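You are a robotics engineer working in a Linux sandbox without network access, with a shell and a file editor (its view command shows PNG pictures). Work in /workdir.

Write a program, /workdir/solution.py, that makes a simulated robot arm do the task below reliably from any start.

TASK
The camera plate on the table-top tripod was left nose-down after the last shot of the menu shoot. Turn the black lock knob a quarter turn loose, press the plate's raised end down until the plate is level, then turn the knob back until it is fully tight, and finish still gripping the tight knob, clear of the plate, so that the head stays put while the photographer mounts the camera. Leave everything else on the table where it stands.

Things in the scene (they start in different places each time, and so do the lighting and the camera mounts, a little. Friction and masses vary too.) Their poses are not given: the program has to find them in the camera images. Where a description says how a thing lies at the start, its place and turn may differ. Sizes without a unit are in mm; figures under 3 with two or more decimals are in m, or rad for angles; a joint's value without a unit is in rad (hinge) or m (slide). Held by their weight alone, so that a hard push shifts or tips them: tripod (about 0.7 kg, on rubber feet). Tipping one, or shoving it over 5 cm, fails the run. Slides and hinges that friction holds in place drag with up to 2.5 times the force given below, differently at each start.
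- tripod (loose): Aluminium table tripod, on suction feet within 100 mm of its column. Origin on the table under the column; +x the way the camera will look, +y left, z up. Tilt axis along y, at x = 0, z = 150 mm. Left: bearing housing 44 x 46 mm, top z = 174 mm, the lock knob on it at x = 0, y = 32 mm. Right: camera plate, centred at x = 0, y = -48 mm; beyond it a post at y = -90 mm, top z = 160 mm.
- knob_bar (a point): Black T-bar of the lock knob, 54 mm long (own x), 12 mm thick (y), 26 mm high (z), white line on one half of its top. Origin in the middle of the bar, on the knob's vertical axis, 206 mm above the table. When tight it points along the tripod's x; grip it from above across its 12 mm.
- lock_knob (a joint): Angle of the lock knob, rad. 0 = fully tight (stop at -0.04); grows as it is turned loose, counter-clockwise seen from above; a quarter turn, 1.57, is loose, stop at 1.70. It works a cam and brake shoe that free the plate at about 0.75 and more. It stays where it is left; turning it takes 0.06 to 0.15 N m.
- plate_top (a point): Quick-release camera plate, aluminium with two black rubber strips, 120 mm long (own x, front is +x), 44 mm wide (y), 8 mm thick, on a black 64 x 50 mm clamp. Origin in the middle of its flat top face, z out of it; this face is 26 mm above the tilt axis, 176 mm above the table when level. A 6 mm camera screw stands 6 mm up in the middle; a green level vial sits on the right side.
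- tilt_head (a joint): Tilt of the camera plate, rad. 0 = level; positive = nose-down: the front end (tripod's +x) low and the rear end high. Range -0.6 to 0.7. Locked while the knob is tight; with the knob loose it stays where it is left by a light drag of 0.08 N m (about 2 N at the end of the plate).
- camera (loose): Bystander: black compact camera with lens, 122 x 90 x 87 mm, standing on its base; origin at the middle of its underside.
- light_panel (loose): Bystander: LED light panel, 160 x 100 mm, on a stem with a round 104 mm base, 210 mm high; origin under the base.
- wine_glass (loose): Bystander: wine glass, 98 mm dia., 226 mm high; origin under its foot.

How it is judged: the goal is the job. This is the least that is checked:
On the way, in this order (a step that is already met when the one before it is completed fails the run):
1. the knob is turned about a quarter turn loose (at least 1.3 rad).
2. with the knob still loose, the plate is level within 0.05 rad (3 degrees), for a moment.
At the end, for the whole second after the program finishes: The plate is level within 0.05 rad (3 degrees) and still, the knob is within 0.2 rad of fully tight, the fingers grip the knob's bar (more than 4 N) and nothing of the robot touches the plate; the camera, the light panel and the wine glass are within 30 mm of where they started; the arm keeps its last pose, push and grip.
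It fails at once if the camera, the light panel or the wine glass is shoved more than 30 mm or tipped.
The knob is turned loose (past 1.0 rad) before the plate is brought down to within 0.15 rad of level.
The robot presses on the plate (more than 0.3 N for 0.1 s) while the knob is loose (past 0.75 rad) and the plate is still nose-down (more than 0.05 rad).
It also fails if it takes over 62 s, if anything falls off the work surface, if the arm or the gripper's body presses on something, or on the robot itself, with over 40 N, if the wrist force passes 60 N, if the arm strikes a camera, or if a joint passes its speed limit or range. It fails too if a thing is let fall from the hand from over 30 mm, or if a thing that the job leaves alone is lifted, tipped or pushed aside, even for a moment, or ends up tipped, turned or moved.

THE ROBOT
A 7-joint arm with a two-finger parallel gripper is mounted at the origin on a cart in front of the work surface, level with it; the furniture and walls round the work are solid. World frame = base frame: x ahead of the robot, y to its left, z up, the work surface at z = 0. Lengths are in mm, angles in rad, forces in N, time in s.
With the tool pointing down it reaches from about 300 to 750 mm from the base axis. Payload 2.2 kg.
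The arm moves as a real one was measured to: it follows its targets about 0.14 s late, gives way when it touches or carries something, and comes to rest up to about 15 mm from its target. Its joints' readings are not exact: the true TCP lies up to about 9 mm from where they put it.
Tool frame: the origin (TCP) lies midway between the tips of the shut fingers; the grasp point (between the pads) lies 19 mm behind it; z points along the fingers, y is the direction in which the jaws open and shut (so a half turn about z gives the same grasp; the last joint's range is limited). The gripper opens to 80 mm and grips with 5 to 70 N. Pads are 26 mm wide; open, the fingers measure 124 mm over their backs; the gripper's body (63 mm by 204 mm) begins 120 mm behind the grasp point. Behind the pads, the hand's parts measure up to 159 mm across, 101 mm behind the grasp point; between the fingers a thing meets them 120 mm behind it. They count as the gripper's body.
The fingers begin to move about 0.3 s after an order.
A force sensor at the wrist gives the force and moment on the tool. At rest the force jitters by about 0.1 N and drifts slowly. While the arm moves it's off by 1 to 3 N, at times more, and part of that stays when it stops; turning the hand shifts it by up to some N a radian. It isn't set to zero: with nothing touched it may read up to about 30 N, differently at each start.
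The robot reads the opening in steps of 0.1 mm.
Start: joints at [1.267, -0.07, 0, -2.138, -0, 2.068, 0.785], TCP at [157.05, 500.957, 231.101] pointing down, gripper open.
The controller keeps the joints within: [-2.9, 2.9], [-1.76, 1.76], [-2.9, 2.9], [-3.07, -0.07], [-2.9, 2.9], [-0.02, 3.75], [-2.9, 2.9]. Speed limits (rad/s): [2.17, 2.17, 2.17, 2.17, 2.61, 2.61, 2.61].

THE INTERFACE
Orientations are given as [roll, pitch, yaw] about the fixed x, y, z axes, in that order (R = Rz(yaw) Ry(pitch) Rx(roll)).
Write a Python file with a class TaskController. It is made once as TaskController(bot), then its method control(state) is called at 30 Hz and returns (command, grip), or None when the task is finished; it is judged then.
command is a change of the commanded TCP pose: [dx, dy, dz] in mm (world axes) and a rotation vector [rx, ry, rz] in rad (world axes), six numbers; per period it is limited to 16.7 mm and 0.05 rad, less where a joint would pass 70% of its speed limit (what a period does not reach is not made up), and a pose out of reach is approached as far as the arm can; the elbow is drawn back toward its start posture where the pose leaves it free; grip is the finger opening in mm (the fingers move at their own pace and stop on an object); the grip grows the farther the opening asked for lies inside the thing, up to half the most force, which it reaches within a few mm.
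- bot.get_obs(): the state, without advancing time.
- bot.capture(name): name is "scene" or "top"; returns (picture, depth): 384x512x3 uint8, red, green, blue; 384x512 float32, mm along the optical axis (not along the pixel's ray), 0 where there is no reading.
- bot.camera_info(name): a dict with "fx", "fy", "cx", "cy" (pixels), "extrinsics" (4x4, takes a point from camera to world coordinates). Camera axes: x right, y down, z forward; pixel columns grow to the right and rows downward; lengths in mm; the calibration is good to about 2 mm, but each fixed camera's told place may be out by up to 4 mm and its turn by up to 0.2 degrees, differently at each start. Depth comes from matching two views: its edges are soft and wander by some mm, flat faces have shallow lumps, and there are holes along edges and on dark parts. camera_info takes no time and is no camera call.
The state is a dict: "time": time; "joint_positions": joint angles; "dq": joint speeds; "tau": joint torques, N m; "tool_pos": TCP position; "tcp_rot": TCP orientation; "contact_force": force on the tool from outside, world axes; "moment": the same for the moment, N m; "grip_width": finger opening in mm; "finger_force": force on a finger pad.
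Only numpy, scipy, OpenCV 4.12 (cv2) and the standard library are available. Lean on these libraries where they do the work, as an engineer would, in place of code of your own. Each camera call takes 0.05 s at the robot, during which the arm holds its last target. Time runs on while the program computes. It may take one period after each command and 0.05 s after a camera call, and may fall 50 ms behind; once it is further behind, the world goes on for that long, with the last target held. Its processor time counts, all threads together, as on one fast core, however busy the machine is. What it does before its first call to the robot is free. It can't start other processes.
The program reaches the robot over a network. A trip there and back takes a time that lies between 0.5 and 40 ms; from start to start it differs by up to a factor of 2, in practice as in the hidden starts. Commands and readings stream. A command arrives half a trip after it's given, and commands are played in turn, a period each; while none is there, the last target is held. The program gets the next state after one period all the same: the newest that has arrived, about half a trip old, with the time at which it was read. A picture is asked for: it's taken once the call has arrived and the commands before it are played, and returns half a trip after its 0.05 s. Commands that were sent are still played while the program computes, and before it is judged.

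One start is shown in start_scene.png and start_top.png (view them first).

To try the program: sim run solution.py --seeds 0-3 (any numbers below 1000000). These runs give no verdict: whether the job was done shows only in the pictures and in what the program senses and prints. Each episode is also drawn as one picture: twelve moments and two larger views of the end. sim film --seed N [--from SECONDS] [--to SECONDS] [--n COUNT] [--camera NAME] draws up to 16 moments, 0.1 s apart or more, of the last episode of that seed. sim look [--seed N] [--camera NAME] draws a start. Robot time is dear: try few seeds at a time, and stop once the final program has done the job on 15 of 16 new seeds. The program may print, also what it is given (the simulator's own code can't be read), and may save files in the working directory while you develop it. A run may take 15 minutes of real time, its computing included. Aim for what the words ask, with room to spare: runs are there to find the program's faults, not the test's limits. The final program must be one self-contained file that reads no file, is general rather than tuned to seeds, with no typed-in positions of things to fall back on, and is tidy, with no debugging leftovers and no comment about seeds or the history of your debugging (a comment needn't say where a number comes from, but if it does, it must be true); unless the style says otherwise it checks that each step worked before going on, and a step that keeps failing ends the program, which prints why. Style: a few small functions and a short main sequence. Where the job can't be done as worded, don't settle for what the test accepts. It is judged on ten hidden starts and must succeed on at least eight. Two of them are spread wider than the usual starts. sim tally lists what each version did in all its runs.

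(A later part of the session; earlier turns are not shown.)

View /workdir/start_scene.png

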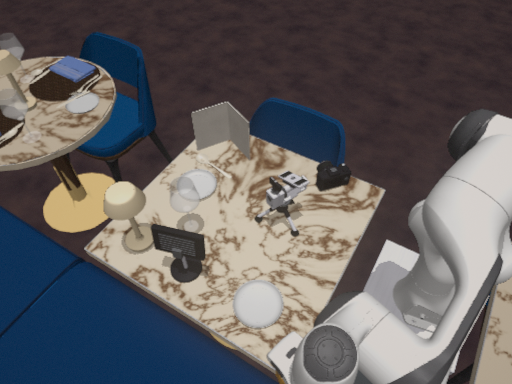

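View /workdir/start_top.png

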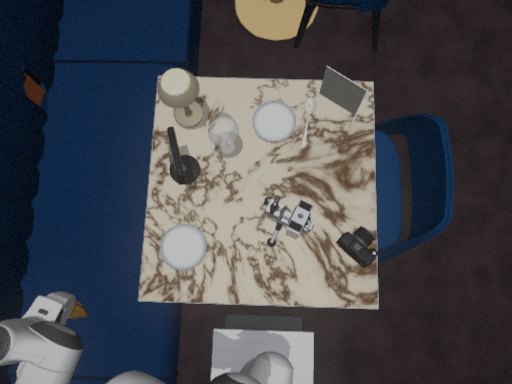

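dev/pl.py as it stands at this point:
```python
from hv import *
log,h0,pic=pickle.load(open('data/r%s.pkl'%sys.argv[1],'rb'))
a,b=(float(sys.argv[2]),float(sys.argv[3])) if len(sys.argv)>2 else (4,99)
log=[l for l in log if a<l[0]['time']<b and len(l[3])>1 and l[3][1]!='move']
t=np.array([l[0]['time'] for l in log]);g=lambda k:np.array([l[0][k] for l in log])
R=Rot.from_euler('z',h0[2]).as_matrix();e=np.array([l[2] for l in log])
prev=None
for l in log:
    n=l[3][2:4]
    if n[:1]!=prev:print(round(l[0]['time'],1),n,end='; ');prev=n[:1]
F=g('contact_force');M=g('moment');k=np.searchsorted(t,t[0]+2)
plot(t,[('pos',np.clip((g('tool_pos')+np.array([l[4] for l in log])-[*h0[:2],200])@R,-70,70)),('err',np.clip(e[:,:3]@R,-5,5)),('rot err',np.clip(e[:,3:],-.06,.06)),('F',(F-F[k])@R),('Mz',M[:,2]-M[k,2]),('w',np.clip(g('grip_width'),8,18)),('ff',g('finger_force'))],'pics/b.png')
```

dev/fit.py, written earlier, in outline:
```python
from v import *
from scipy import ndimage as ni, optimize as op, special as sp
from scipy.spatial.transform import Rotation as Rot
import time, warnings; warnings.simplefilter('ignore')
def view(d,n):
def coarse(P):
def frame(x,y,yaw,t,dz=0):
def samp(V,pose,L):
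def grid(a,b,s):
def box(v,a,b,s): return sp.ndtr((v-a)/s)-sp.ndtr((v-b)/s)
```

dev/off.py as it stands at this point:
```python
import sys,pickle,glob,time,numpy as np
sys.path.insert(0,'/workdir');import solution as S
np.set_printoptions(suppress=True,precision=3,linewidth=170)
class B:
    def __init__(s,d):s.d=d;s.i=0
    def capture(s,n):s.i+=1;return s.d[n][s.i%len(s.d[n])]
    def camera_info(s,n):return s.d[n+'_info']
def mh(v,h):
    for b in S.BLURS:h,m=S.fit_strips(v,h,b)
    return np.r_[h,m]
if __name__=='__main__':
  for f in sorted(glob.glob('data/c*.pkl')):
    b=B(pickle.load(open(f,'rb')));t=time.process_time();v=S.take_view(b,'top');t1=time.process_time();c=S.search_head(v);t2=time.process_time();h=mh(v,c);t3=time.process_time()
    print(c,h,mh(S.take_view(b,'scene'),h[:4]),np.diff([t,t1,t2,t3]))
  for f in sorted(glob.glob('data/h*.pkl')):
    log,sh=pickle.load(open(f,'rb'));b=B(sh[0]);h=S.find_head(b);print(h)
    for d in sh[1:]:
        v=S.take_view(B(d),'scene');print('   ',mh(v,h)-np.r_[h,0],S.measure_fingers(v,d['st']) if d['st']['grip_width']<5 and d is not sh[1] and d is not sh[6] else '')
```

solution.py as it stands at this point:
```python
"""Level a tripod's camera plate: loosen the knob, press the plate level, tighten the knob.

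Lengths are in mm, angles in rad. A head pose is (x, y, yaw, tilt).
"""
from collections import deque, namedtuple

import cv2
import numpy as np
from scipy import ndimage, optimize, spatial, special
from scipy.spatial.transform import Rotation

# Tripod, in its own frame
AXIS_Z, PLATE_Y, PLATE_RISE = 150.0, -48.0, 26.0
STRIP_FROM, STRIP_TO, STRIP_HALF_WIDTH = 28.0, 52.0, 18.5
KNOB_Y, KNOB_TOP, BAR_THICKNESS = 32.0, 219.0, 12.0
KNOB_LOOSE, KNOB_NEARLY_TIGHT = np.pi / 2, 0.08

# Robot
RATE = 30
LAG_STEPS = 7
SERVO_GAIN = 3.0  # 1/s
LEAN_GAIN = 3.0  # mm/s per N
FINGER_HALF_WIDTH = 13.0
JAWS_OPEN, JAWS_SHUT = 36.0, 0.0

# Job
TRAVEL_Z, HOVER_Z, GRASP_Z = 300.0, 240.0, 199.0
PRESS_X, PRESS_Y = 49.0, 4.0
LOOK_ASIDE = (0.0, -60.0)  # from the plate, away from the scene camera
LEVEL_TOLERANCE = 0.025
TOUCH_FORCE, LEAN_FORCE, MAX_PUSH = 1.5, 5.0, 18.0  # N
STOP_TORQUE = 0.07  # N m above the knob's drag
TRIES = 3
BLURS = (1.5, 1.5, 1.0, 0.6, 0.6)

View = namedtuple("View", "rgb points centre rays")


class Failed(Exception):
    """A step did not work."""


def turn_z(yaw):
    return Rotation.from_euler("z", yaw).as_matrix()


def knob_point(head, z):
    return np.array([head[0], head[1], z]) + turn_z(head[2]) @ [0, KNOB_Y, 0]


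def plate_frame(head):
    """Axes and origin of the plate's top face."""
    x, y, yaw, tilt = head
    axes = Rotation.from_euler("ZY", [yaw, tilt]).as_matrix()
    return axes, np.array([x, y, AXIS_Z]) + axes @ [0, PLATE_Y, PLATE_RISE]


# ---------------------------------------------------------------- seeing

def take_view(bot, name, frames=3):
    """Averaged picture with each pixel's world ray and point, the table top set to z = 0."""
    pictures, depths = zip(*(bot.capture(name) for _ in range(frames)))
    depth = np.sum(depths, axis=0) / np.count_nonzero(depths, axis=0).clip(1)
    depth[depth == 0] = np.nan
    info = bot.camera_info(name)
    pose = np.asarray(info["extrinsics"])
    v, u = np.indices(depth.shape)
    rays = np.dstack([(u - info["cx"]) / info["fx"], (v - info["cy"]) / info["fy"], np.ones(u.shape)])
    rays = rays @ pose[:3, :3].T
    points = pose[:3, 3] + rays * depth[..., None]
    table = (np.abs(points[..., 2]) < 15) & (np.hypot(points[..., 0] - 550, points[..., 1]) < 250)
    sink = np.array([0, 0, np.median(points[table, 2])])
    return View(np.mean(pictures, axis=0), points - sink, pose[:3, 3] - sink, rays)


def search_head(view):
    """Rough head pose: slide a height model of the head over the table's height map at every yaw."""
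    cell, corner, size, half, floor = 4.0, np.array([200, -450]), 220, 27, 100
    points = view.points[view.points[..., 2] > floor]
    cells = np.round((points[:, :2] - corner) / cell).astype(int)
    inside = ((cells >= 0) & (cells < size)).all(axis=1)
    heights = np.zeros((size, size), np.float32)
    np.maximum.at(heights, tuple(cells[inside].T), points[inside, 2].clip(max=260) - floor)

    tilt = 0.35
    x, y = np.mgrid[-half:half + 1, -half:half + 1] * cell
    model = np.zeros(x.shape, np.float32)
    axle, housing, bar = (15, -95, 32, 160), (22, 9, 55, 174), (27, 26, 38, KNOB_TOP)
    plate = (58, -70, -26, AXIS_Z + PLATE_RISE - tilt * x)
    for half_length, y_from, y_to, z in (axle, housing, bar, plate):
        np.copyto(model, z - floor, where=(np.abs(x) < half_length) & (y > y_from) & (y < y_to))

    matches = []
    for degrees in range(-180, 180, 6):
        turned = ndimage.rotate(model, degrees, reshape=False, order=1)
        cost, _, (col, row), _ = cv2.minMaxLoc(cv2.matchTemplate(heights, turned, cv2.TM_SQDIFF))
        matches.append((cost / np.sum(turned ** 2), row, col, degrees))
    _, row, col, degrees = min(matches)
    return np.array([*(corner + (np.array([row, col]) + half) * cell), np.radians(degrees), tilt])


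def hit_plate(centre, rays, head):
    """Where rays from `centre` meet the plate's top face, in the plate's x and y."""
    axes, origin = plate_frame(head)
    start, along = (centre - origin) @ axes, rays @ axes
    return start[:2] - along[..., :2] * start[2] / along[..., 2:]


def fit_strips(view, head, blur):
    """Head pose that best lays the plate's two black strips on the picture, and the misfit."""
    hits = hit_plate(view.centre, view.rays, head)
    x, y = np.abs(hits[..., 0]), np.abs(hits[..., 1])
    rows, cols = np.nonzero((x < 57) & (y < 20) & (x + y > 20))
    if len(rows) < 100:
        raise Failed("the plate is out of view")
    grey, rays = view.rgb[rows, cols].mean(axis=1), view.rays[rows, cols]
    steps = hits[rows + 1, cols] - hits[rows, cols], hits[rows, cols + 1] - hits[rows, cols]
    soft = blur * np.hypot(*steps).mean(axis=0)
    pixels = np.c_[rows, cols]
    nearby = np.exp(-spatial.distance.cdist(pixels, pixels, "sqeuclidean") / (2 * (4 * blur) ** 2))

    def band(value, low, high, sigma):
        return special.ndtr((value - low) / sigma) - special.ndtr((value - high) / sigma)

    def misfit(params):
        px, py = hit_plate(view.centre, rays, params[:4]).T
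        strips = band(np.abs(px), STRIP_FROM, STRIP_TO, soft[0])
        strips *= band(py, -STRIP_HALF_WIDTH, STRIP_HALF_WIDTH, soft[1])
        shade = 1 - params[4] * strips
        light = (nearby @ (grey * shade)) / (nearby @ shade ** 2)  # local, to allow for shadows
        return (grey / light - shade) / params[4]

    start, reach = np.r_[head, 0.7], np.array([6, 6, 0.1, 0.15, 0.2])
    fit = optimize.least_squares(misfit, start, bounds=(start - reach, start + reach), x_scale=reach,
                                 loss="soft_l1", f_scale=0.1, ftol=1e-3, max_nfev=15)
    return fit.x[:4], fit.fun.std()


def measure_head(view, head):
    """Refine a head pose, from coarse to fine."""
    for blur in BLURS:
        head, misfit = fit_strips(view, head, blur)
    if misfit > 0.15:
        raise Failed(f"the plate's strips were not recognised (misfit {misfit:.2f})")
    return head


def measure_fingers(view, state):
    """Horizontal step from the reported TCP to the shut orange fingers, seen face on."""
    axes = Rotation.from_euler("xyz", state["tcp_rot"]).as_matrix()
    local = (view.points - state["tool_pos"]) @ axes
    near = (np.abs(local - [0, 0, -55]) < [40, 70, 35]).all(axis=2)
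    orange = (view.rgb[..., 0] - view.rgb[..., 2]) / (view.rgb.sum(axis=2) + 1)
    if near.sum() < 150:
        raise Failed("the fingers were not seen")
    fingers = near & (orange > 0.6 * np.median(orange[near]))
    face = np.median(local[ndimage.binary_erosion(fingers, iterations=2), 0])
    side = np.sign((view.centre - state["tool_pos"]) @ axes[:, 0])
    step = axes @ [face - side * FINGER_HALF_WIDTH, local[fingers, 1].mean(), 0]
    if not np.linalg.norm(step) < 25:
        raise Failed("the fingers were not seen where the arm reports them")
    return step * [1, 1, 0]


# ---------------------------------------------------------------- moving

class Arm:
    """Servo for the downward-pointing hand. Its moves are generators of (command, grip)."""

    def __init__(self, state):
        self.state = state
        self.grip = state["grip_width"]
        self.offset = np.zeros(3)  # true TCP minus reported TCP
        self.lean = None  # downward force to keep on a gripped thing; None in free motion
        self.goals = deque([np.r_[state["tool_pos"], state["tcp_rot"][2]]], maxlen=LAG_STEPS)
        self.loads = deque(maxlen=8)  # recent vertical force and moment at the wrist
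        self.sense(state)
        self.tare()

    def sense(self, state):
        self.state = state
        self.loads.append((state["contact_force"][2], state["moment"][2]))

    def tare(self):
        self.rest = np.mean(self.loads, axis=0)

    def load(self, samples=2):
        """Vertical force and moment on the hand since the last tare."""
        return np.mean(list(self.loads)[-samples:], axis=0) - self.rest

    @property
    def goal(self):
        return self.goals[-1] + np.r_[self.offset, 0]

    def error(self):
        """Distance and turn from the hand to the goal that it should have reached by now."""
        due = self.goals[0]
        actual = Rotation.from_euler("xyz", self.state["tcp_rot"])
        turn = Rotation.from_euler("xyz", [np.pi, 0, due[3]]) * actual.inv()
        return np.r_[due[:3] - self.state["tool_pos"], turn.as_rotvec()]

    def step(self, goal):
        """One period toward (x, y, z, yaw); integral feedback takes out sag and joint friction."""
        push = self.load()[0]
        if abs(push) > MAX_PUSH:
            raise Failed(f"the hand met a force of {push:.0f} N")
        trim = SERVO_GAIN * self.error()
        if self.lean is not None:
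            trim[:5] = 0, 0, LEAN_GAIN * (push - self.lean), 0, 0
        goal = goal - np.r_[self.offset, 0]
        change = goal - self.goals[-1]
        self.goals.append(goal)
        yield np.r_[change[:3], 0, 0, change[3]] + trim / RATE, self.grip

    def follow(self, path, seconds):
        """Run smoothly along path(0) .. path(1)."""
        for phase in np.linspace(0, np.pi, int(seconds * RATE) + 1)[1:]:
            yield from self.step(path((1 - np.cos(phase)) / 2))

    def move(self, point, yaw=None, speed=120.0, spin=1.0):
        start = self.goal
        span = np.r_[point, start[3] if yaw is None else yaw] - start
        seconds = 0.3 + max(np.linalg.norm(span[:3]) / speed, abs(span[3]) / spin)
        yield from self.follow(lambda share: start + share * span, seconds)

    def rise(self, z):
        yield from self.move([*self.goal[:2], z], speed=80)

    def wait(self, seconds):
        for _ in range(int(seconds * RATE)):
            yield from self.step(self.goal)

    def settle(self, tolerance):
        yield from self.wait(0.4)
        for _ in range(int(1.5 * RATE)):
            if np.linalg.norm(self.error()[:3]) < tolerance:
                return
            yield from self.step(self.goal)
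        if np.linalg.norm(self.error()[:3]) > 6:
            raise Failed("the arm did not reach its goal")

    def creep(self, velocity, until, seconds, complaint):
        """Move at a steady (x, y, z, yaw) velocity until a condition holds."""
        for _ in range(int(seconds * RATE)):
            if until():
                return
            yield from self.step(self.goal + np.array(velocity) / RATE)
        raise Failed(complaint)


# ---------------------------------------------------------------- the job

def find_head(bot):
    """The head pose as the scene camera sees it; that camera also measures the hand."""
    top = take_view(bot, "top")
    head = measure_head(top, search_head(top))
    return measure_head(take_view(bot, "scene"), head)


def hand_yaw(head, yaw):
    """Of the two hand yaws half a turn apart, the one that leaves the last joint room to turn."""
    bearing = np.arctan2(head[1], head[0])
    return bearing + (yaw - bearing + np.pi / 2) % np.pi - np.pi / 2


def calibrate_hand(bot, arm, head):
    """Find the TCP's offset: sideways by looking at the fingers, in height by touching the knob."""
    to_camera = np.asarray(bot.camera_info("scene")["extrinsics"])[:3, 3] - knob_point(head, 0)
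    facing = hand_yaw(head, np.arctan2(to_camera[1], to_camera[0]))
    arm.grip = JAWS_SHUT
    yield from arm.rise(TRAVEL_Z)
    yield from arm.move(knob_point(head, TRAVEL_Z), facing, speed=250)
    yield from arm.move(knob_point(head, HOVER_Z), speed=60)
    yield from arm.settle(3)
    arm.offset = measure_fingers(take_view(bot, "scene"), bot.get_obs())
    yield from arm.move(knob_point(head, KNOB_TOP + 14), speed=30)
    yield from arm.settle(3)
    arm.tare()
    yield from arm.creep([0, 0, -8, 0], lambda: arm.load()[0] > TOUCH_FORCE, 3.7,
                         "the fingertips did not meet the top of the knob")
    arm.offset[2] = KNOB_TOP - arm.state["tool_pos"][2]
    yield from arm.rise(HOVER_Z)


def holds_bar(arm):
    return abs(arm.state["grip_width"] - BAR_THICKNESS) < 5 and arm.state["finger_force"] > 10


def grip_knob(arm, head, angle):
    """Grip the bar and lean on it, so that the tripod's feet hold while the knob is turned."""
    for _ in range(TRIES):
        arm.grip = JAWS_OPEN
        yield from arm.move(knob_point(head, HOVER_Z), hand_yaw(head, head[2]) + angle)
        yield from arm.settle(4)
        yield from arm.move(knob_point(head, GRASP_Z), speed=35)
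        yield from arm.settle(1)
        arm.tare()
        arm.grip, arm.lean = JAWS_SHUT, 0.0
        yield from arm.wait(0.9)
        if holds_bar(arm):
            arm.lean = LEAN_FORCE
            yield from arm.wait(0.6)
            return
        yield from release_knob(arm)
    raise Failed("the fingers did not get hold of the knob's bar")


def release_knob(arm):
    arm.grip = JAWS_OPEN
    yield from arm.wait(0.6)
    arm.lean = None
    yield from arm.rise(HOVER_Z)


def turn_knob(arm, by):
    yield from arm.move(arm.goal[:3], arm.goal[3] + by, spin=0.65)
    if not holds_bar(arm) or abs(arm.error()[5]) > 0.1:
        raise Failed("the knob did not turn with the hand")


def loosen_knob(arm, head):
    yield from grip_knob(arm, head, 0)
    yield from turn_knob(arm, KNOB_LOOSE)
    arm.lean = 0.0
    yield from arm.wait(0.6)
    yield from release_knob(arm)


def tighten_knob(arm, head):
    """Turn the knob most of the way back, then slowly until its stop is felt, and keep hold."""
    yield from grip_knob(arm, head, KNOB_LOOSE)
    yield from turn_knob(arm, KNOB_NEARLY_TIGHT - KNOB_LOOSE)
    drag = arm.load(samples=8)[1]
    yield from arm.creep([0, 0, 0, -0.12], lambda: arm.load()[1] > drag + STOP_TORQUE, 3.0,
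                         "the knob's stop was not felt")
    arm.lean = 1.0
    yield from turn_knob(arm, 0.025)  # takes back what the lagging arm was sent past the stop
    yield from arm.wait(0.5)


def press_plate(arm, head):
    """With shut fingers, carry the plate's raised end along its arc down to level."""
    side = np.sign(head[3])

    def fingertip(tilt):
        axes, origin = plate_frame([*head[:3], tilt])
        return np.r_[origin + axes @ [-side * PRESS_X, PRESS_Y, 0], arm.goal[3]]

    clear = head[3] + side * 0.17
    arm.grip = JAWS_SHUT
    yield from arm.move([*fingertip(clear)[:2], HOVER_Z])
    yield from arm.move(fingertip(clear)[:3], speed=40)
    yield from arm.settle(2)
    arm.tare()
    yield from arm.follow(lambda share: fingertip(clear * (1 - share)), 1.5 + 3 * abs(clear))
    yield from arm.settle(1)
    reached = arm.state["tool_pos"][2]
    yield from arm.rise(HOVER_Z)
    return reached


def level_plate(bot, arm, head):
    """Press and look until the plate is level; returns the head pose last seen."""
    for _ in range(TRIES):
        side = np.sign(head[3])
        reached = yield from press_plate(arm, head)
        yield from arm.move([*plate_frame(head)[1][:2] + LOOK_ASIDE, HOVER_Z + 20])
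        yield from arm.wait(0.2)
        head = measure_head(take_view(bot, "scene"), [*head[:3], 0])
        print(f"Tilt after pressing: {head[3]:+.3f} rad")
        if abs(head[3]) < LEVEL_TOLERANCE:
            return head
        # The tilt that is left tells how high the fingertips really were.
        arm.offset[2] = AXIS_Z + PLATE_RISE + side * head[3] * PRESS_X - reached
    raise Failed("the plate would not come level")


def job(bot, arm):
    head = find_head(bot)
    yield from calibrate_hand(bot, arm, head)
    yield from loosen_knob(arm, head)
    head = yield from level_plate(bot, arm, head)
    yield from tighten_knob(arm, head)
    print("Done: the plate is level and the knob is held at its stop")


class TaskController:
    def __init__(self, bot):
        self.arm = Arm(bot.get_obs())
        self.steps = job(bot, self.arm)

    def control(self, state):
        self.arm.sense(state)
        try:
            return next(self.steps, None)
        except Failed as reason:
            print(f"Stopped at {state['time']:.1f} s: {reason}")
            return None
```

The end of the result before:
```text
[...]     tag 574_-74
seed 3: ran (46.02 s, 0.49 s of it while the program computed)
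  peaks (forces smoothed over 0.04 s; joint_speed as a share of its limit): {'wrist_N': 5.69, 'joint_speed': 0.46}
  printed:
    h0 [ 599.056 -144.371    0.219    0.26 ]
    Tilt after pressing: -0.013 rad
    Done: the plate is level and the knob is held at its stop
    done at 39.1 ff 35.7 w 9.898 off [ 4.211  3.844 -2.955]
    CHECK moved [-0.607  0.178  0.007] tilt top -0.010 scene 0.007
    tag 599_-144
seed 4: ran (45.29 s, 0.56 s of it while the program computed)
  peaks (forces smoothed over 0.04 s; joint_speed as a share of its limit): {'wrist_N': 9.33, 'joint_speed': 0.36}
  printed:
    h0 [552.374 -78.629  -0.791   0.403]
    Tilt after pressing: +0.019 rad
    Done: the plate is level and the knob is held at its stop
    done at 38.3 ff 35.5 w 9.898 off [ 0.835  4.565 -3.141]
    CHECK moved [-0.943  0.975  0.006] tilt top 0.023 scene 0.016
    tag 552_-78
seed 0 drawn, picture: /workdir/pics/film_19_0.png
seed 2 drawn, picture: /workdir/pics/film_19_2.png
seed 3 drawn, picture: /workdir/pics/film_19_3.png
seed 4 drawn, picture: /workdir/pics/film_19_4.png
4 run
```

```bash
cd /workdir; python3 dev/pl.py 535_52 6 39; cp pics/b.png pics/a.png; echo; python3 dev/pl.py 552_-78 6 39.3
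```

View /workdir/pics/a.png

View /workdir/pics/b.png

```text
6.0 ['calibrate_hand', 'settle']; 9.8 ['loosen_knob', 'grip_knob']; 18.9 ['level_plate', 'press_plate']; 27.9 ['tighten_knob', 'grip_knob']; 37.9 ['step']; 38.9 ['wait', 'step']; 
6.0 ['calibrate_hand', 'move']; 10.2 ['loosen_knob', 'grip_knob']; 19.2 ['level_plate', 'press_plate']; 28.1 ['tighten_knob', 'grip_knob']; 38.3 ['step'];
```

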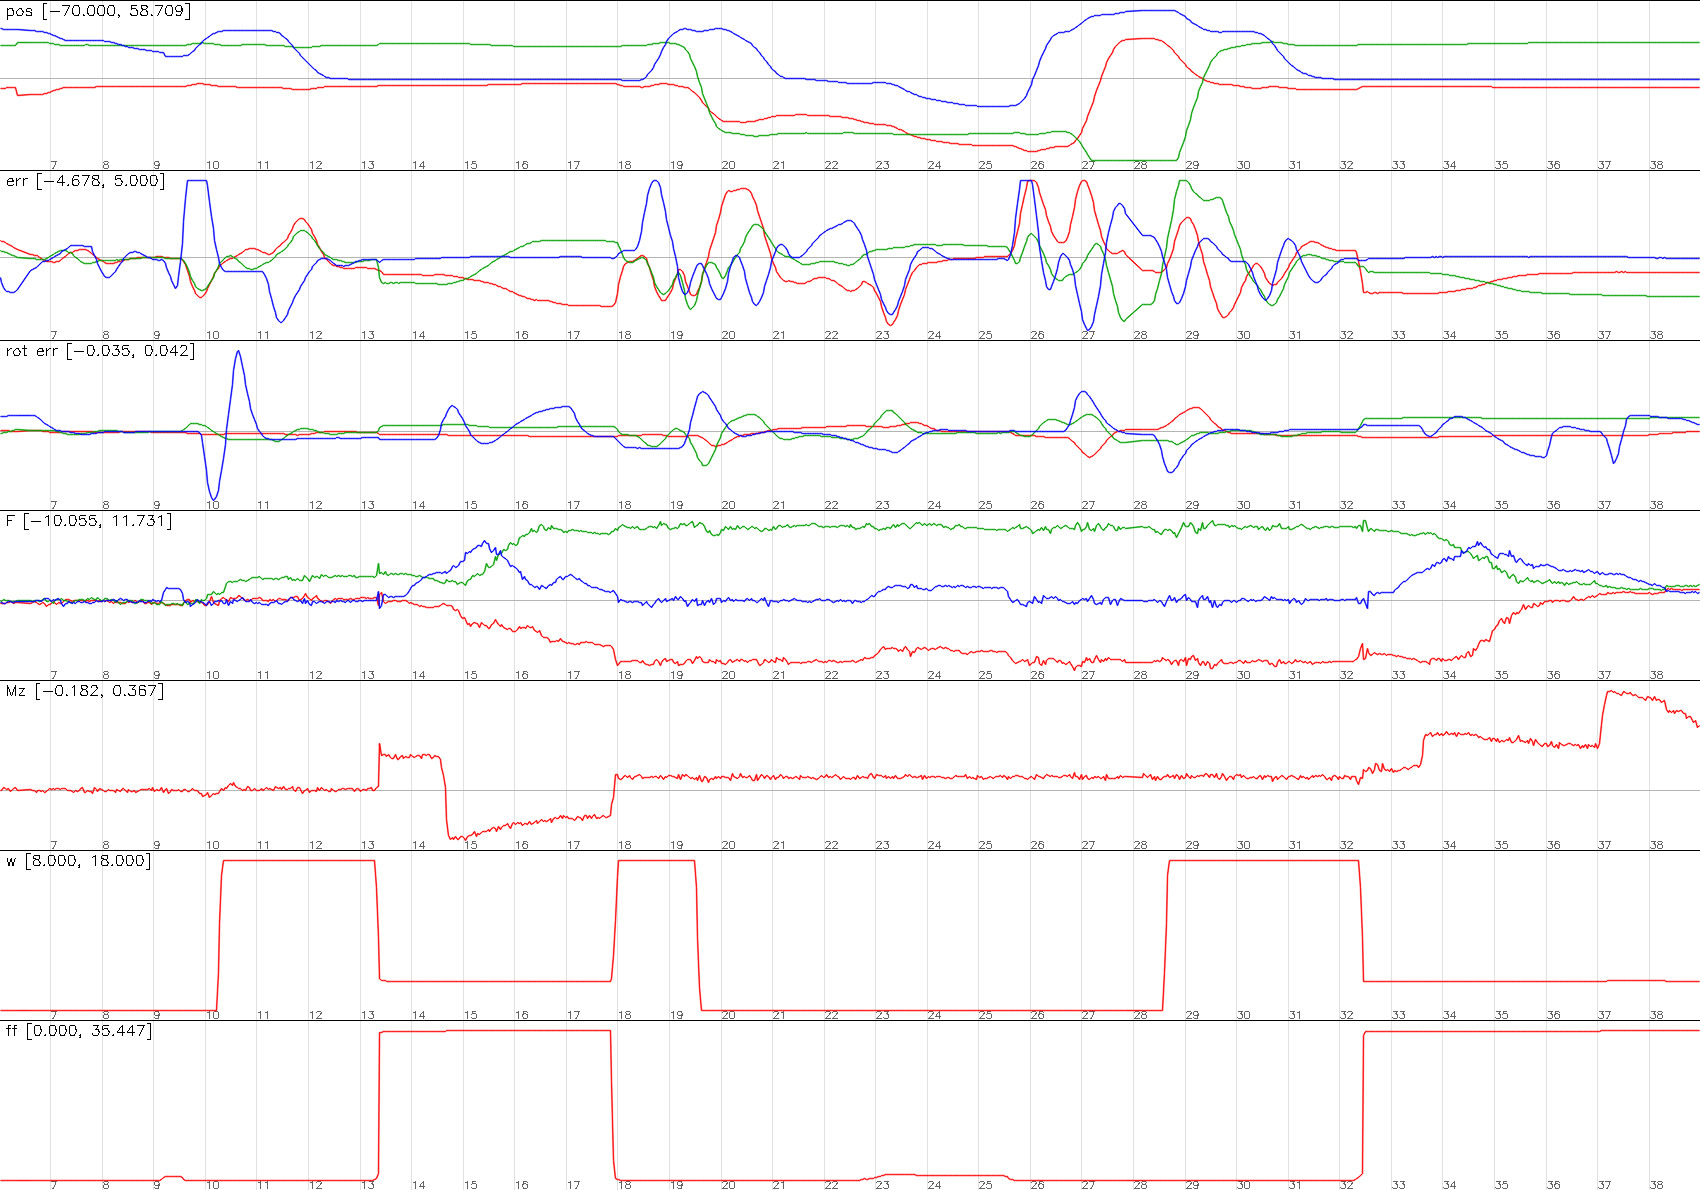

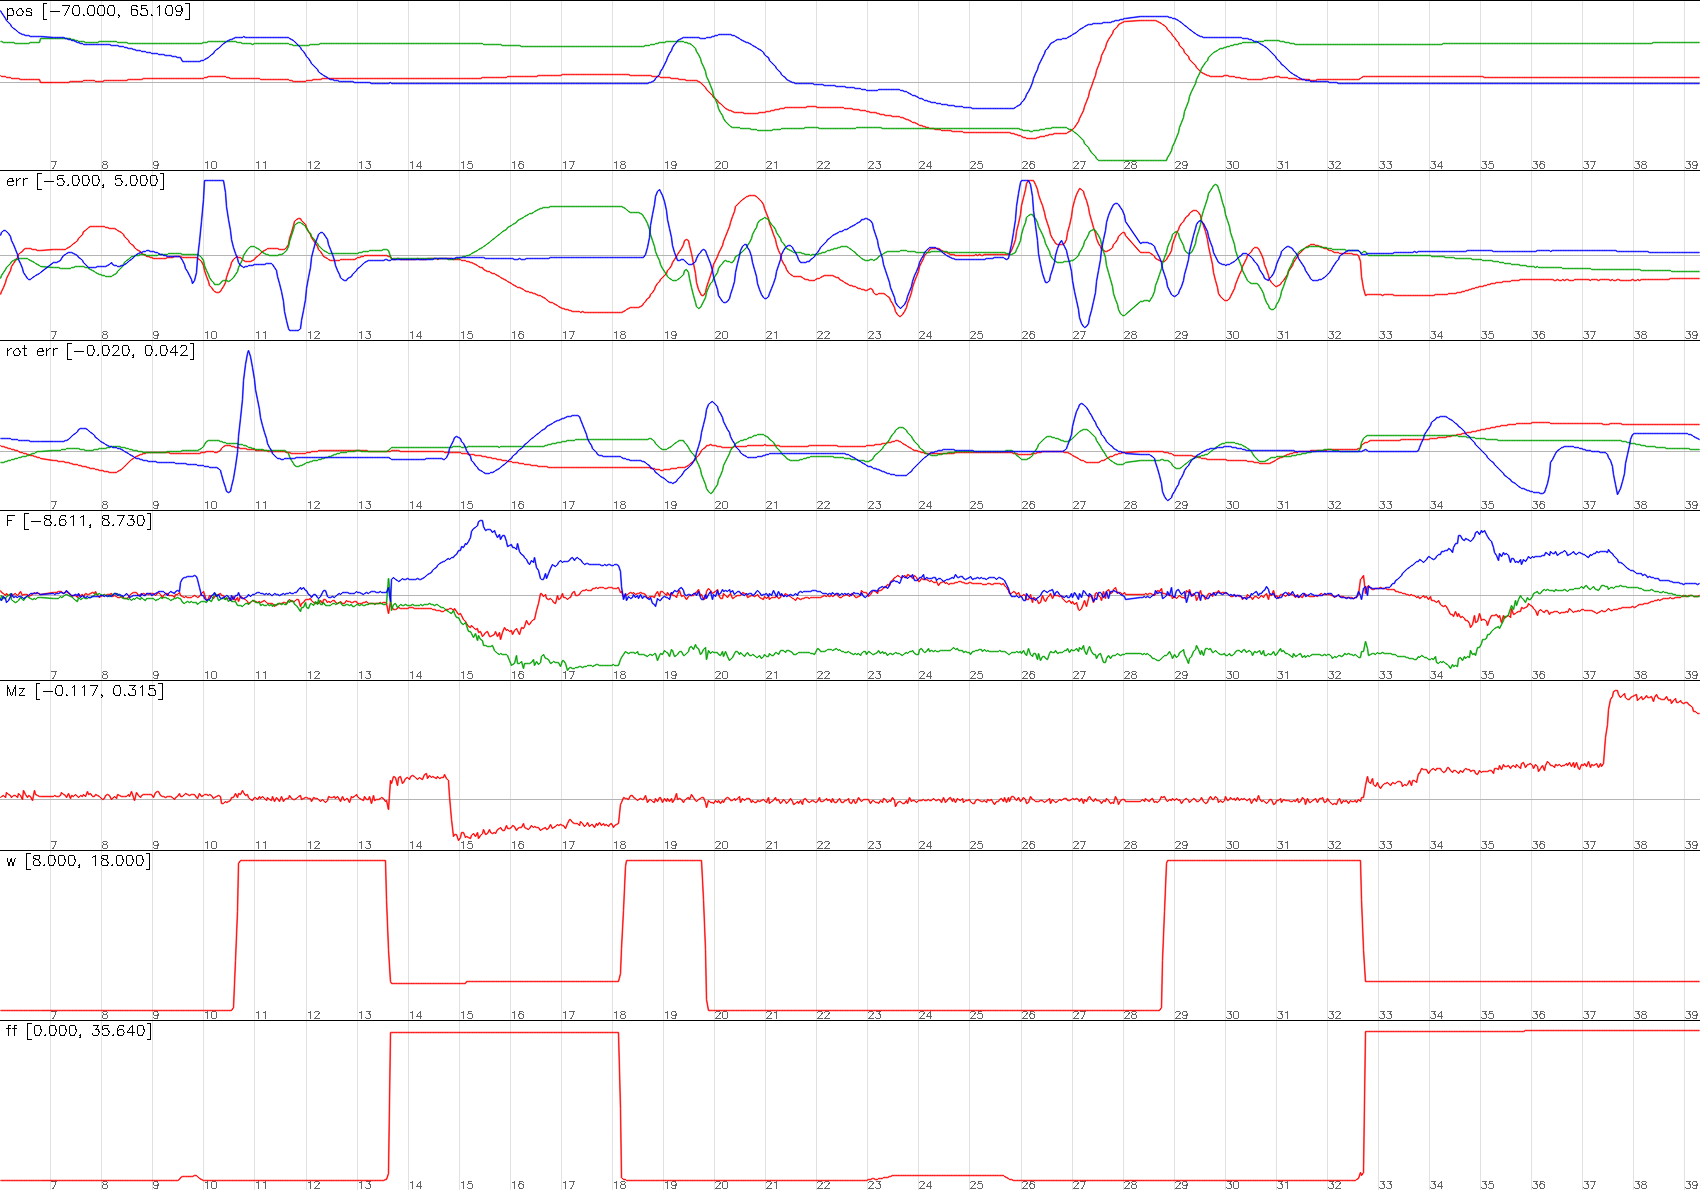

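```bash
cd /workdir; cat >> dev/tail.py <<'E'
VIEWS=[]
_tv=take_view
def take_view(bot,name,frames=3):
    v=_tv(bot,name,frames);VIEWS.append((name,tuple(np.float32(a) for a in v),bot.get_obs()));return v
_c=TaskController.control
def control(self,st):
    r=_c(self,st)
    if r is None:pickle.dump(VIEWS,open('/workdir/data/v%d_%d.pkl'%tuple(self.arm.h0[:2]),'wb'))
    return r
TaskController.control=control
E
cat > dev/inj.py <<'E'
_lp=level_plate
def level_plate(bot,arm,head):
    d=4 if head[2]>0 else -4;print('inject',d);arm.offset[2]+=d
    return (yield from _lp(bot,arm,head))
E
cat solution.py dev/tail.py dev/inj.py > dev/try.py; sim run dev/try.py --seeds 3,6,7,8,9 | grep -v drawn
cat > dev/lamp.py <<'E'
from fit import *
for f in F:
    P=view(pickle.load(open(f,'rb')),'top')['P'];m=(P[...,0]>350)&(P[...,0]<1000)&(abs(P[...,1])<400)&(P[...,2]>250);p=P[m]
    print(p.min(0).round(),p.max(0).round(),np.median(p,0).round())
E
python3 dev/lamp.py
```

```text
seed 3: ran (62.47 s, 0.84 s of it while the program computed)
  peaks (forces smoothed over 0.04 s; joint_speed as a share of its limit): {'wrist_N': 5.71, 'joint_speed': 0.46}
  printed:
    h0 [ 599.056 -144.371    0.219    0.26 ]
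    inject 4
    Tilt after pressing: -0.085 rad
    Tilt after pressing: +0.025 rad
    Tilt after pressing: +0.021 rad
    Done: the plate is level and the knob is held at its stop
    done at 55.4 ff 35.1 w 9.898 off [ 5.166  3.845 -4.125]
    CHECK moved [-0.549  0.222  0.007] tilt top -0.000 scene 0.018
    tag 599_-144
seed 6: ran (56.51 s, 0.63 s of it while the program computed)
  peaks (forces smoothed over 0.04 s; joint_speed as a share of its limit): {'wrist_N': 6.1, 'joint_speed': 0.43}
  printed:
    h0 [628.223  62.301  -0.31    0.495]
    inject -4
    Tilt after pressing: +0.088 rad
    Tilt after pressing: -0.008 rad
    Done: the plate is level and the knob is held at its stop
    done at 49.0 ff 35.0 w 9.898 off [ 2.155  6.282 -3.343]
    CHECK moved [ 0.377 -0.129 -0.006] tilt top -0.016 scene -0.009
    tag 628_62
seed 7: ran (56.42 s, 0.72 s of it while the program computed)
  peaks (forces smoothed over 0.04 s; joint_speed as a share of its limit): {'wrist_N': 7.71, 'joint_speed': 0.39}
  printed:
    h0 [592.69  127.675  -0.506   0.317]
    inject -4
    Tilt after pressing: +0.097 rad
    Tilt after pressing: +0.001 rad
    Done: the plate is level and the knob is held at its stop
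    done at 48.8 ff 35.5 w 9.898 off [-5.238  7.897 -3.337]
    CHECK moved [-0.518 -0.113 -0.002] tilt top 0.010 scene 0.009
    tag 592_127
seed 8: ran (55.46 s, 0.68 s of it while the program computed)
  peaks (forces smoothed over 0.04 s; joint_speed as a share of its limit): {'wrist_N': 6.03, 'joint_speed': 0.48}
  printed:
    h0 [497.988  88.686   0.501   0.471]
    inject 4
    Tilt after pressing: -0.077 rad
    Tilt after pressing: +0.005 rad
    Done: the plate is level and the knob is held at its stop
    done at 48.1 ff 35.9 w 9.898 off [ 1.736  3.314 -2.512]
    CHECK moved [-0.654  0.368 -0.01 ] tilt top 0.019 scene 0.006
    tag 497_88
seed 9: ran (56.25 s, 0.68 s of it while the program computed)
  peaks (forces smoothed over 0.04 s; joint_speed as a share of its limit): {'wrist_N': 6.38, 'joint_speed': 0.49}
  printed:
    h0 [687.36   25.307   0.239   0.424]
    inject 4
    Tilt after pressing: -0.083 rad
    Tilt after pressing: +0.001 rad
    Done: the plate is level and the knob is held at its stop
    done at 48.7 ff 35.1 w 9.898 off [ 0.048  7.136 -3.68 ]
    CHECK moved [-2.399  0.951 -0.001] tilt top 0.011 scene 0.016
    tag 687_25
5 run
[834. 257. 250.] [931. 354. 271.] [875. 304. 264.]
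[823. 257. 250.] [918. 352. 270.] [865. 302. 264.]
[792. 227. 250.] [885. 321. 269.] [835. 272. 263.]
[844. 231. 250.] [936. 321. 267.] [883. 275. 262.]
[862. 205. 250.] [945. 294. 263.] [903. 251. 257.]
[851. 266. 250.] [944. 357. 271.] [891. 308. 264.]
[810. 266. 250.] [911. 363. 274.] [852. 312. 269.]
[850. 199. 250.] [953. 299. 274.] [892. 249. 269.]
[802. 268. 250.] [895. 364. 274.] [842. 313. 268.]
[807. 250. 250.] [900. 342. 270.] [848. 294. 264.]
```

```bash
cd /workdir; cat > dev/vv.py <<'E'
from off import *
import cv2
rows=[]
for f in sorted(glob.glob('data/v*.pkl')):
    V=pickle.load(open(f,'rb'));vs=[S.View(*v[1]) for v in V]
    h=S.measure_head(vs[2],S.measure_head(vs[1],S.search_head(vs[1])));ims=[]
    def crop(v,p,m=None):
        d=v.rays/np.linalg.norm(v.rays,axis=2,keepdims=True)@(p-v.centre);r,c=np.unravel_index(d.argmax(),d.shape)
        im=v.rgb.copy()
        if m is not None:im[m]=im[m]*.6+[0,0,100]
        return cv2.resize(im[r-28:r+28,c-28:c+28,::-1].astype(np.uint8),None,fx=5,fy=5,interpolation=cv2.INTER_NEAREST)
    v=vs[3];st=V[3][2];ax=S.Rotation.from_euler('xyz',st['tcp_rot']).as_matrix();l=(v.points-st['tool_pos'])@ax
    near=(np.abs(l-[0,0,-55])<[40,70,35]).all(2);o=(v.rgb[...,0]-v.rgb[...,2])/(v.rgb.sum(2)+1)
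    ims+=[crop(v,st['tool_pos']+[0,0,50]),crop(v,st['tool_pos']+[0,0,50],near&(o>.6*np.median(o[near])))]
    print(f,h,S.measure_fingers(v,st))
    for k in(4,5,-3,-1):
        ims.append(crop(vs[k],S.plate_frame(h)[1]));print('   ',mh(vs[k],np.r_[h[:3],0]))
    rows.append(np.hstack(ims))
cv2.imwrite('pics/a.png',np.vstack(rows))
E
python3 dev/vv.py
```

View /workdir/pics/a.png

```text
data/v497_88.pkl [503.453  89.921   0.505   0.462] [1.736 3.314 0.   ]
    [503.135  90.527   0.487  -0.077   0.07 ]
    [502.955  90.366   0.497   0.005   0.097]
    [502.955  90.366   0.497   0.005   0.097]
    [502.959  90.673   0.493   0.006   0.053]
data/v592_127.pkl [588.244 129.303  -0.513   0.321] [-5.238  7.897  0.   ]
    [588.312 129.141  -0.514   0.097   0.09 ]
    [588.528 129.073  -0.518   0.001   0.091]
    [588.528 129.073  -0.518   0.001   0.091]
    [587.666 129.607  -0.508   0.009   0.066]
data/v599_-144.pkl [ 601.631 -143.25     0.215    0.259] [5.166 3.845 0.   ]
    [ 601.125 -143.087    0.231   -0.085    0.13 ]
    [ 601.86  -143.045    0.212    0.025    0.136]
    [ 602.002 -143.071    0.214    0.021    0.141]
    [ 600.451 -143.113    0.227    0.018    0.091]
data/v628_62.pkl [632.283  63.179  -0.3     0.489] [2.155 6.282 0.   ]
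    [632.557  62.639  -0.312   0.088   0.059]
    [632.754  62.552  -0.319  -0.008   0.051]
    [632.754  62.552  -0.319  -0.008   0.051]
    [632.599  62.567  -0.316  -0.009   0.052]
data/v687_25.pkl [679.153  27.399   0.245   0.429] [0.049 7.136 0.   ]
    [679.68   28.328   0.241  -0.083   0.079]
    [679.628  28.598   0.246   0.001   0.079]
    [679.628  28.598   0.246   0.001   0.079]
    [677.518  28.409   0.229   0.016   0.056]
```

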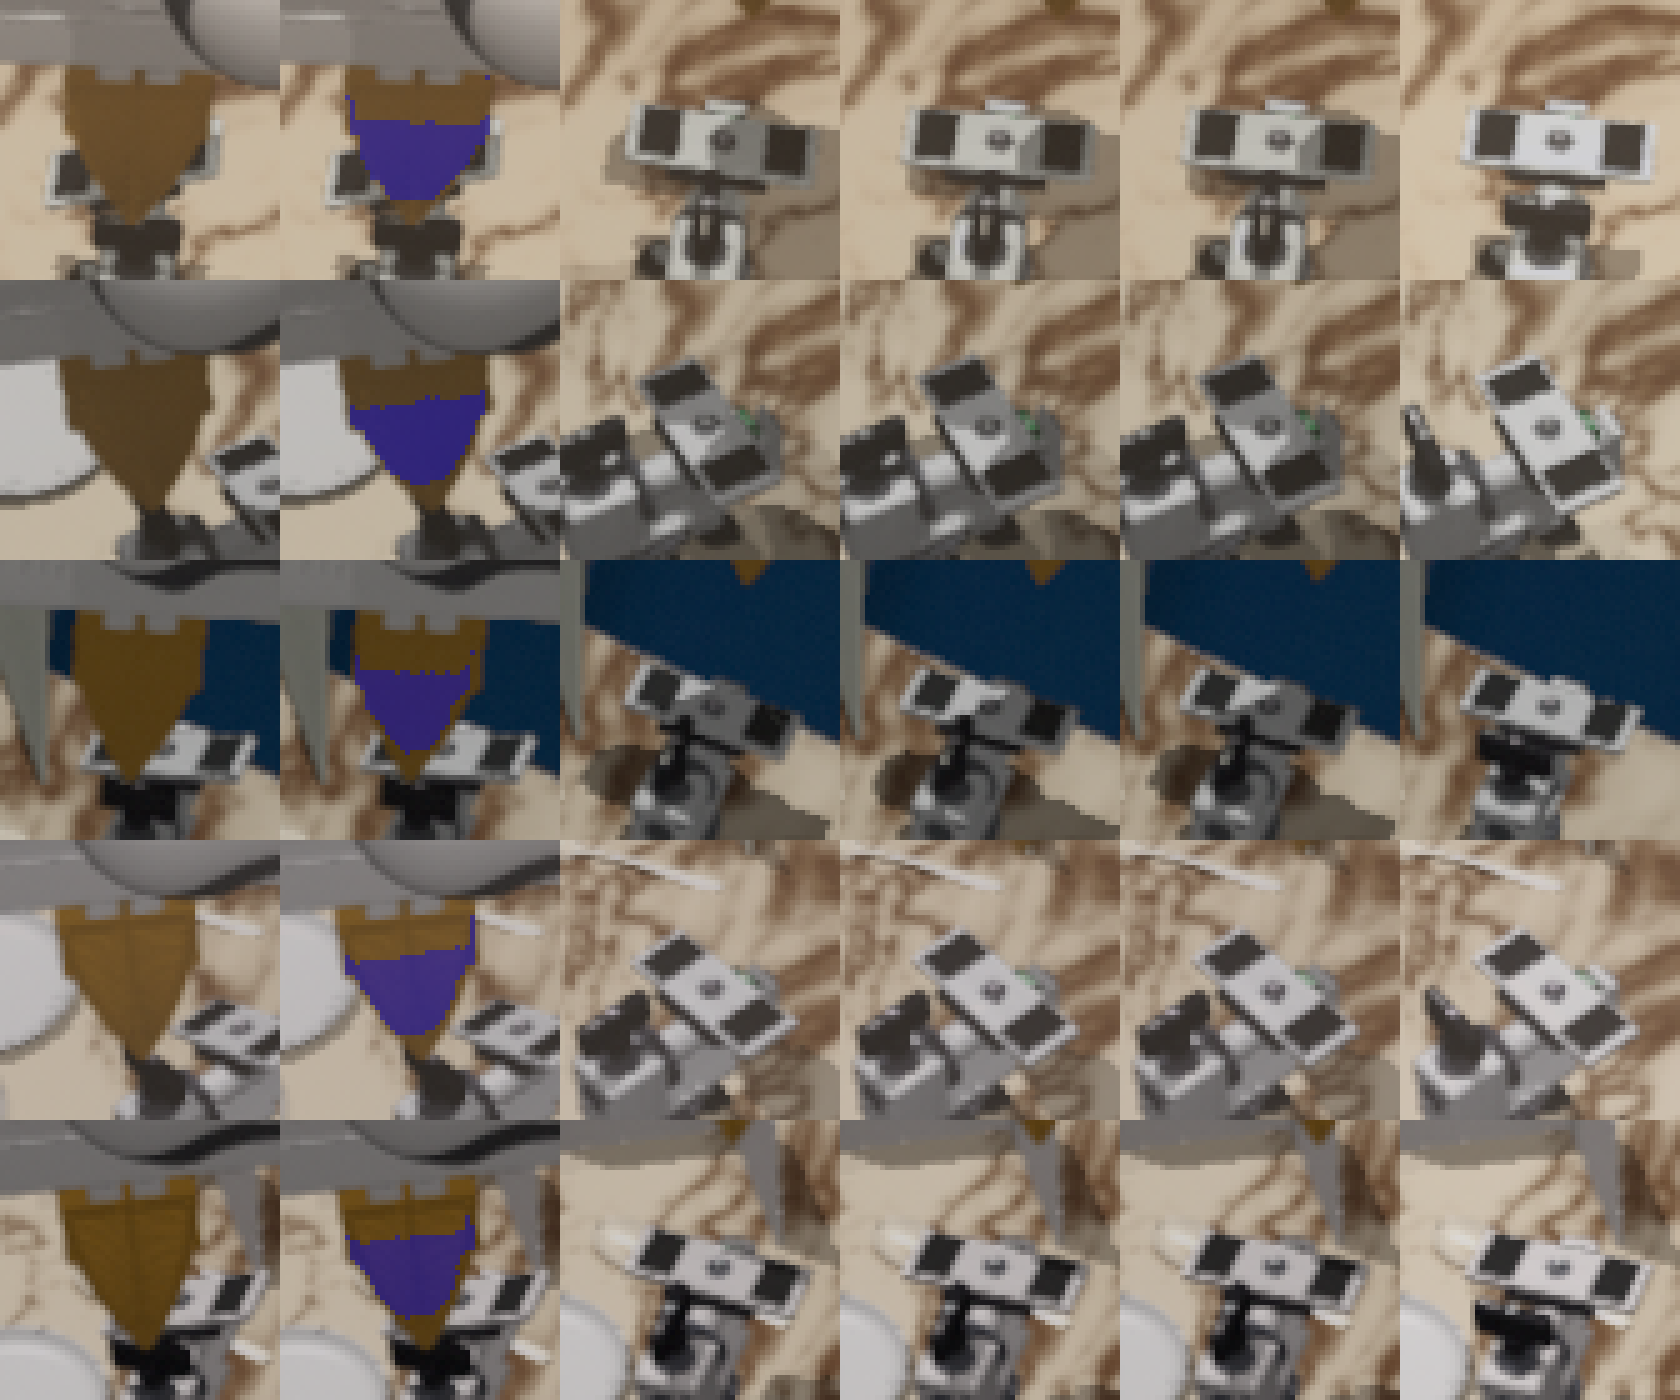

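```bash
cd /workdir; python3 - <<'E'
s=open('solution.py').read()
s=s.replace('''    rows, cols = np.nonzero((x < 57) & (y < 20) & (x + y > 20))
''','''    axes, origin = plate_frame(head)
    hidden = ndimage.binary_dilation((view.points - origin) @ axes[:, 2] > 22)
    rows, cols = np.nonzero((x < 57) & (y < 20) & (x + y > 20) & ~hidden)
''')
s=s.replace("fit.fun.std()","np.mean(np.abs(fit.fun))")
a=s.index("    fingers = near &");b=s.index("    if not np.linalg.norm(step)")
s=s[:a]+'''    fingers = ndimage.binary_dilation(near, iterations=3) & (orange > 0.75 * np.median(orange[near]))
    face = np.median(local[ndimage.binary_erosion(near & fingers, iterations=2), 0])
    start, along = (view.centre - state["tool_pos"]) @ axes, view.rays[fingers] @ axes
    outline = start + along * (face - start[0]) / along[:, :1]  # colour has sharper edges than depth
    middle = outline[np.abs(outline[:, 2] + 55) < 30, 1].mean()
    step = axes @ [face - np.sign(start[0]) * FINGER_HALF_WIDTH, middle, 0]
'''+s[b:]
s=s.replace("misfit > 0.15","misfit > MAX_MISFIT").replace("BLURS = (1.5, 1.5, 1.0, 0.6, 0.6)\n","").replace('\nView = ','\n# Fitting the plate to a picture\nBLURS = (1.5, 1.5, 1.0, 0.6, 0.6)  # pixels\nMAX_MISFIT = 0.12  # share of the strips\' contrast\n\nView = ')
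open('solution.py','w').write(s)
E
python3 dev/vv.py; python3 dev/off.py | cut -c1-150
cat > dev/basin.py <<'E'
from off import *
rng=np.random.default_rng(0);good=[];bad=[]
for f in sorted(glob.glob('data/c*.pkl')):
    b=B(pickle.load(open(f,'rb')))
    for n in('top','scene'):
        v=S.take_view(b,n);h=S.find_head(b);h=mh(v,h)[:4]
        for i in range(10):
            d=rng.uniform(-1,1,4)*[12,12,.18,.25]
            try:r=mh(v,h+d)
            except S.Failed: r=np.r_[0,0,0,0,9]
            (good if (abs(r[:4]-h)<[1.5,1.5,.02,.02]).all() else bad).append(np.r_[d,r[:4]-h,r[4]])
print(len(good),np.max(good,0)[-1]);print(np.array(bad))
E
python3 dev/basin.py
```

```text
data/v497_88.pkl [503.453  89.921   0.505   0.462] [1.514 3.175 0.   ]
    [503.135  90.527   0.487  -0.077   0.053]
    [502.955  90.366   0.497   0.005   0.068]
    [502.955  90.366   0.497   0.005   0.068]
    [502.959  90.673   0.493   0.006   0.038]
data/v592_127.pkl [588.244 129.303  -0.513   0.321] [-6.433  6.805  0.   ]
    [588.312 129.141  -0.514   0.097   0.067]
    [588.528 129.073  -0.518   0.001   0.066]
    [588.528 129.073  -0.518   0.001   0.066]
    [587.666 129.607  -0.508   0.009   0.048]
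data/v599_-144.pkl [ 601.631 -143.25     0.215    0.259] [3.573 2.949 0.   ]
    [ 601.105 -143.088    0.23    -0.085    0.082]
    [ 601.853 -143.034    0.213    0.025    0.053]
    [ 601.941 -143.061    0.214    0.022    0.069]
    [ 600.451 -143.113    0.227    0.018    0.051]
data/v628_62.pkl [632.283  63.179  -0.3     0.489] [1.909 6.086 0.   ]
    [632.557  62.639  -0.312   0.088   0.044]
    [632.754  62.552  -0.319  -0.008   0.038]
    [632.754  62.552  -0.319  -0.008   0.038]
    [632.599  62.567  -0.316  -0.009   0.039]
data/v687_25.pkl [679.153  27.399   0.245   0.429] [-1.567  5.696  0.   ]
    [679.645  28.344   0.241  -0.083   0.052]
    [679.615  28.598   0.246   0.001   0.051]
    [679.615  28.598   0.246   0.001   0.051]
    [677.518  28.409   0.229   0.016   0.042]
[536.     50.     -0.419   0.35 ] [535.024  52.204  -0.532   0.451   0.028] [526.394  53.03   -0.549   0.456   0.047] [0.016 0.038 0.071]
[488.    166.      0.628   0.35 ] [486.729 167.558   0.634   0.321   0.031] [492.305 163.627   0.639   0.316   0.034] [0.013 0.04  0.068]
[ 600.    -146.       0.314    0.35 ] [ 599.067 -144.386    0.219    0.26     0.032] [ 601.668 -143.32     0.215    0.259    0.036] [0.014 0.038 0.068
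[552.    -82.     -0.733   0.35 ] [552.39  -78.654  -0.79    0.402   0.025] [556.741 -78.605  -0.785   0.398   0.043] [0.01  0.039 0.075]
[528.   130.     0.     0.35] [528.052 129.099  -0.064   0.256   0.027] [530.689 130.162  -0.061   0.253   0.028] [0.009 0.036 0.071]
[576.    -78.     -0.314   0.35 ] [574.755 -74.694  -0.452   0.39    0.035] [567.703 -65.935  -0.444   0.397   0.042] [0.009 0.036 0.067]
[628.     62.     -0.314   0.35 ] [628.19   62.303  -0.31    0.495   0.04 ] [632.256  63.203  -0.3     0.488   0.046] [0.011 0.038 0.059]
[596.    126.     -0.524   0.35 ] [592.676 127.669  -0.506   0.318   0.028] [588.244 129.309  -0.513   0.321   0.042] [0.009 0.04  0.079]
[500.     90.      0.524   0.35 ] [497.988  88.669   0.501   0.471   0.034] [503.492  89.871   0.505   0.463   0.04 ] [0.01  0.038 0.068]
[688.     26.      0.314   0.35 ] [687.397  25.368   0.238   0.423   0.038] [679.135  27.421   0.245   0.429   0.037] [0.009 0.039 0.071]
[492.305 163.628   0.639   0.316]
    [-0.803  2.311  0.004 -0.068  0.025] 
    [-0.79   2.337  0.003 -0.068  0.025] 
    [ 0.099  0.221  0.004 -0.003  0.031] 
    [-0.736  3.181 -0.005 -0.08   0.032] [ 0.134  3.205 -0.   ]
    [-0.195  0.333  0.005 -0.014  0.043] [ 1.559  4.261 -0.   ]
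    [ 0.032  0.013  0.    -0.     0.041] 
[526.394  53.03   -0.549   0.456]
    [-0.159  0.481  0.006  0.     0.052] 
    [-0.048  0.394  0.005 -0.     0.051] 
    [ 0.093  0.069 -0.002 -0.     0.05 ] 
    [-0.108  0.523  0.006 -0.     0.051] [-16.786  10.274  -0.   ]
    [ 0.01   0.574  0.008 -0.003  0.066] [-14.14    8.831   0.   ]
    [-0.339  0.302  0.008 -0.003  0.073] 
[567.703 -65.935  -0.444   0.397]
    [-0.112  0.207  0.004  0.003  0.074] 
    [-0.284  0.182  0.007  0.004  0.074] 
    [ 1.399 -1.226 -0.027 -0.004  0.075] 
    [-0.291 -0.368  0.     0.006  0.061] [-11.515  15.429   0.   ]
    [-1.028 -0.189  0.015  0.002  0.055] [-8.563 15.378  0.   ]
    [-0.287  0.009  0.008  0.005  0.067] 
183 0.06267042804906844
[[   2.769   -2.792    0.179    0.24    -5.549   -3.379    0.152    0.415    0.231]
 [  -1.192    7.112   -0.097   -0.224    5.777    7.277   -0.009   -0.664    0.214]
 [  -4.831    4.128   -0.108    0.221 -526.404  -53.018    0.548   -0.456    9.   ]
 [  -3.237   -9.468    0.046    0.214 -526.404  -53.018    0.548   -0.456    9.   ]
 [   8.965   -0.665    0.149    0.133   -4.576  -10.947    0.145    0.034    0.15 ]
 [   4.17    -4.368    0.076   -0.02    -3.19    -6.096    0.093    0.013    0.108]
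 [   8.251   -1.821    0.173    0.237   11.932   -2.853   -0.126    0.468    0.241]
 [  -9.055   10.41     0.066    0.162 -556.763   78.644    0.785   -0.397    9.   ]
 [   1.657    7.823    0.012    0.157 -556.763   78.644    0.785   -0.397    9.   ]
 [   5.427   -5.278   -0.111    0.181 -556.763   78.644    0.785   -0.397    9.   ]
 [  11.532    1.789    0.174    0.169   18.992    0.755   -0.212    0.468    0.249]
 [   4.697   -7.308    0.17     0.086 -567.725   65.98     0.444   -0.397    9.   ]
 [  10.478   -2.696   -0.121    0.188 -567.725   65.98     0.444   -0.397    9.   ]
 [ -11.71    -0.408   -0.114    0.236  -12.206    2.767   -0.177    0.444    0.245]
 [  -4.898    1.786   -0.129   -0.243  -11.005    4.557    0.275   -0.774    0.195]
 [   5.214   -0.372    0.18     0.138 -632.275  -63.166    0.3     -0.488    9.   ]
 [  -5.044    7.546   -0.148    0.206 -679.04   -27.397   -0.247   -0.429    9.   ]]
```

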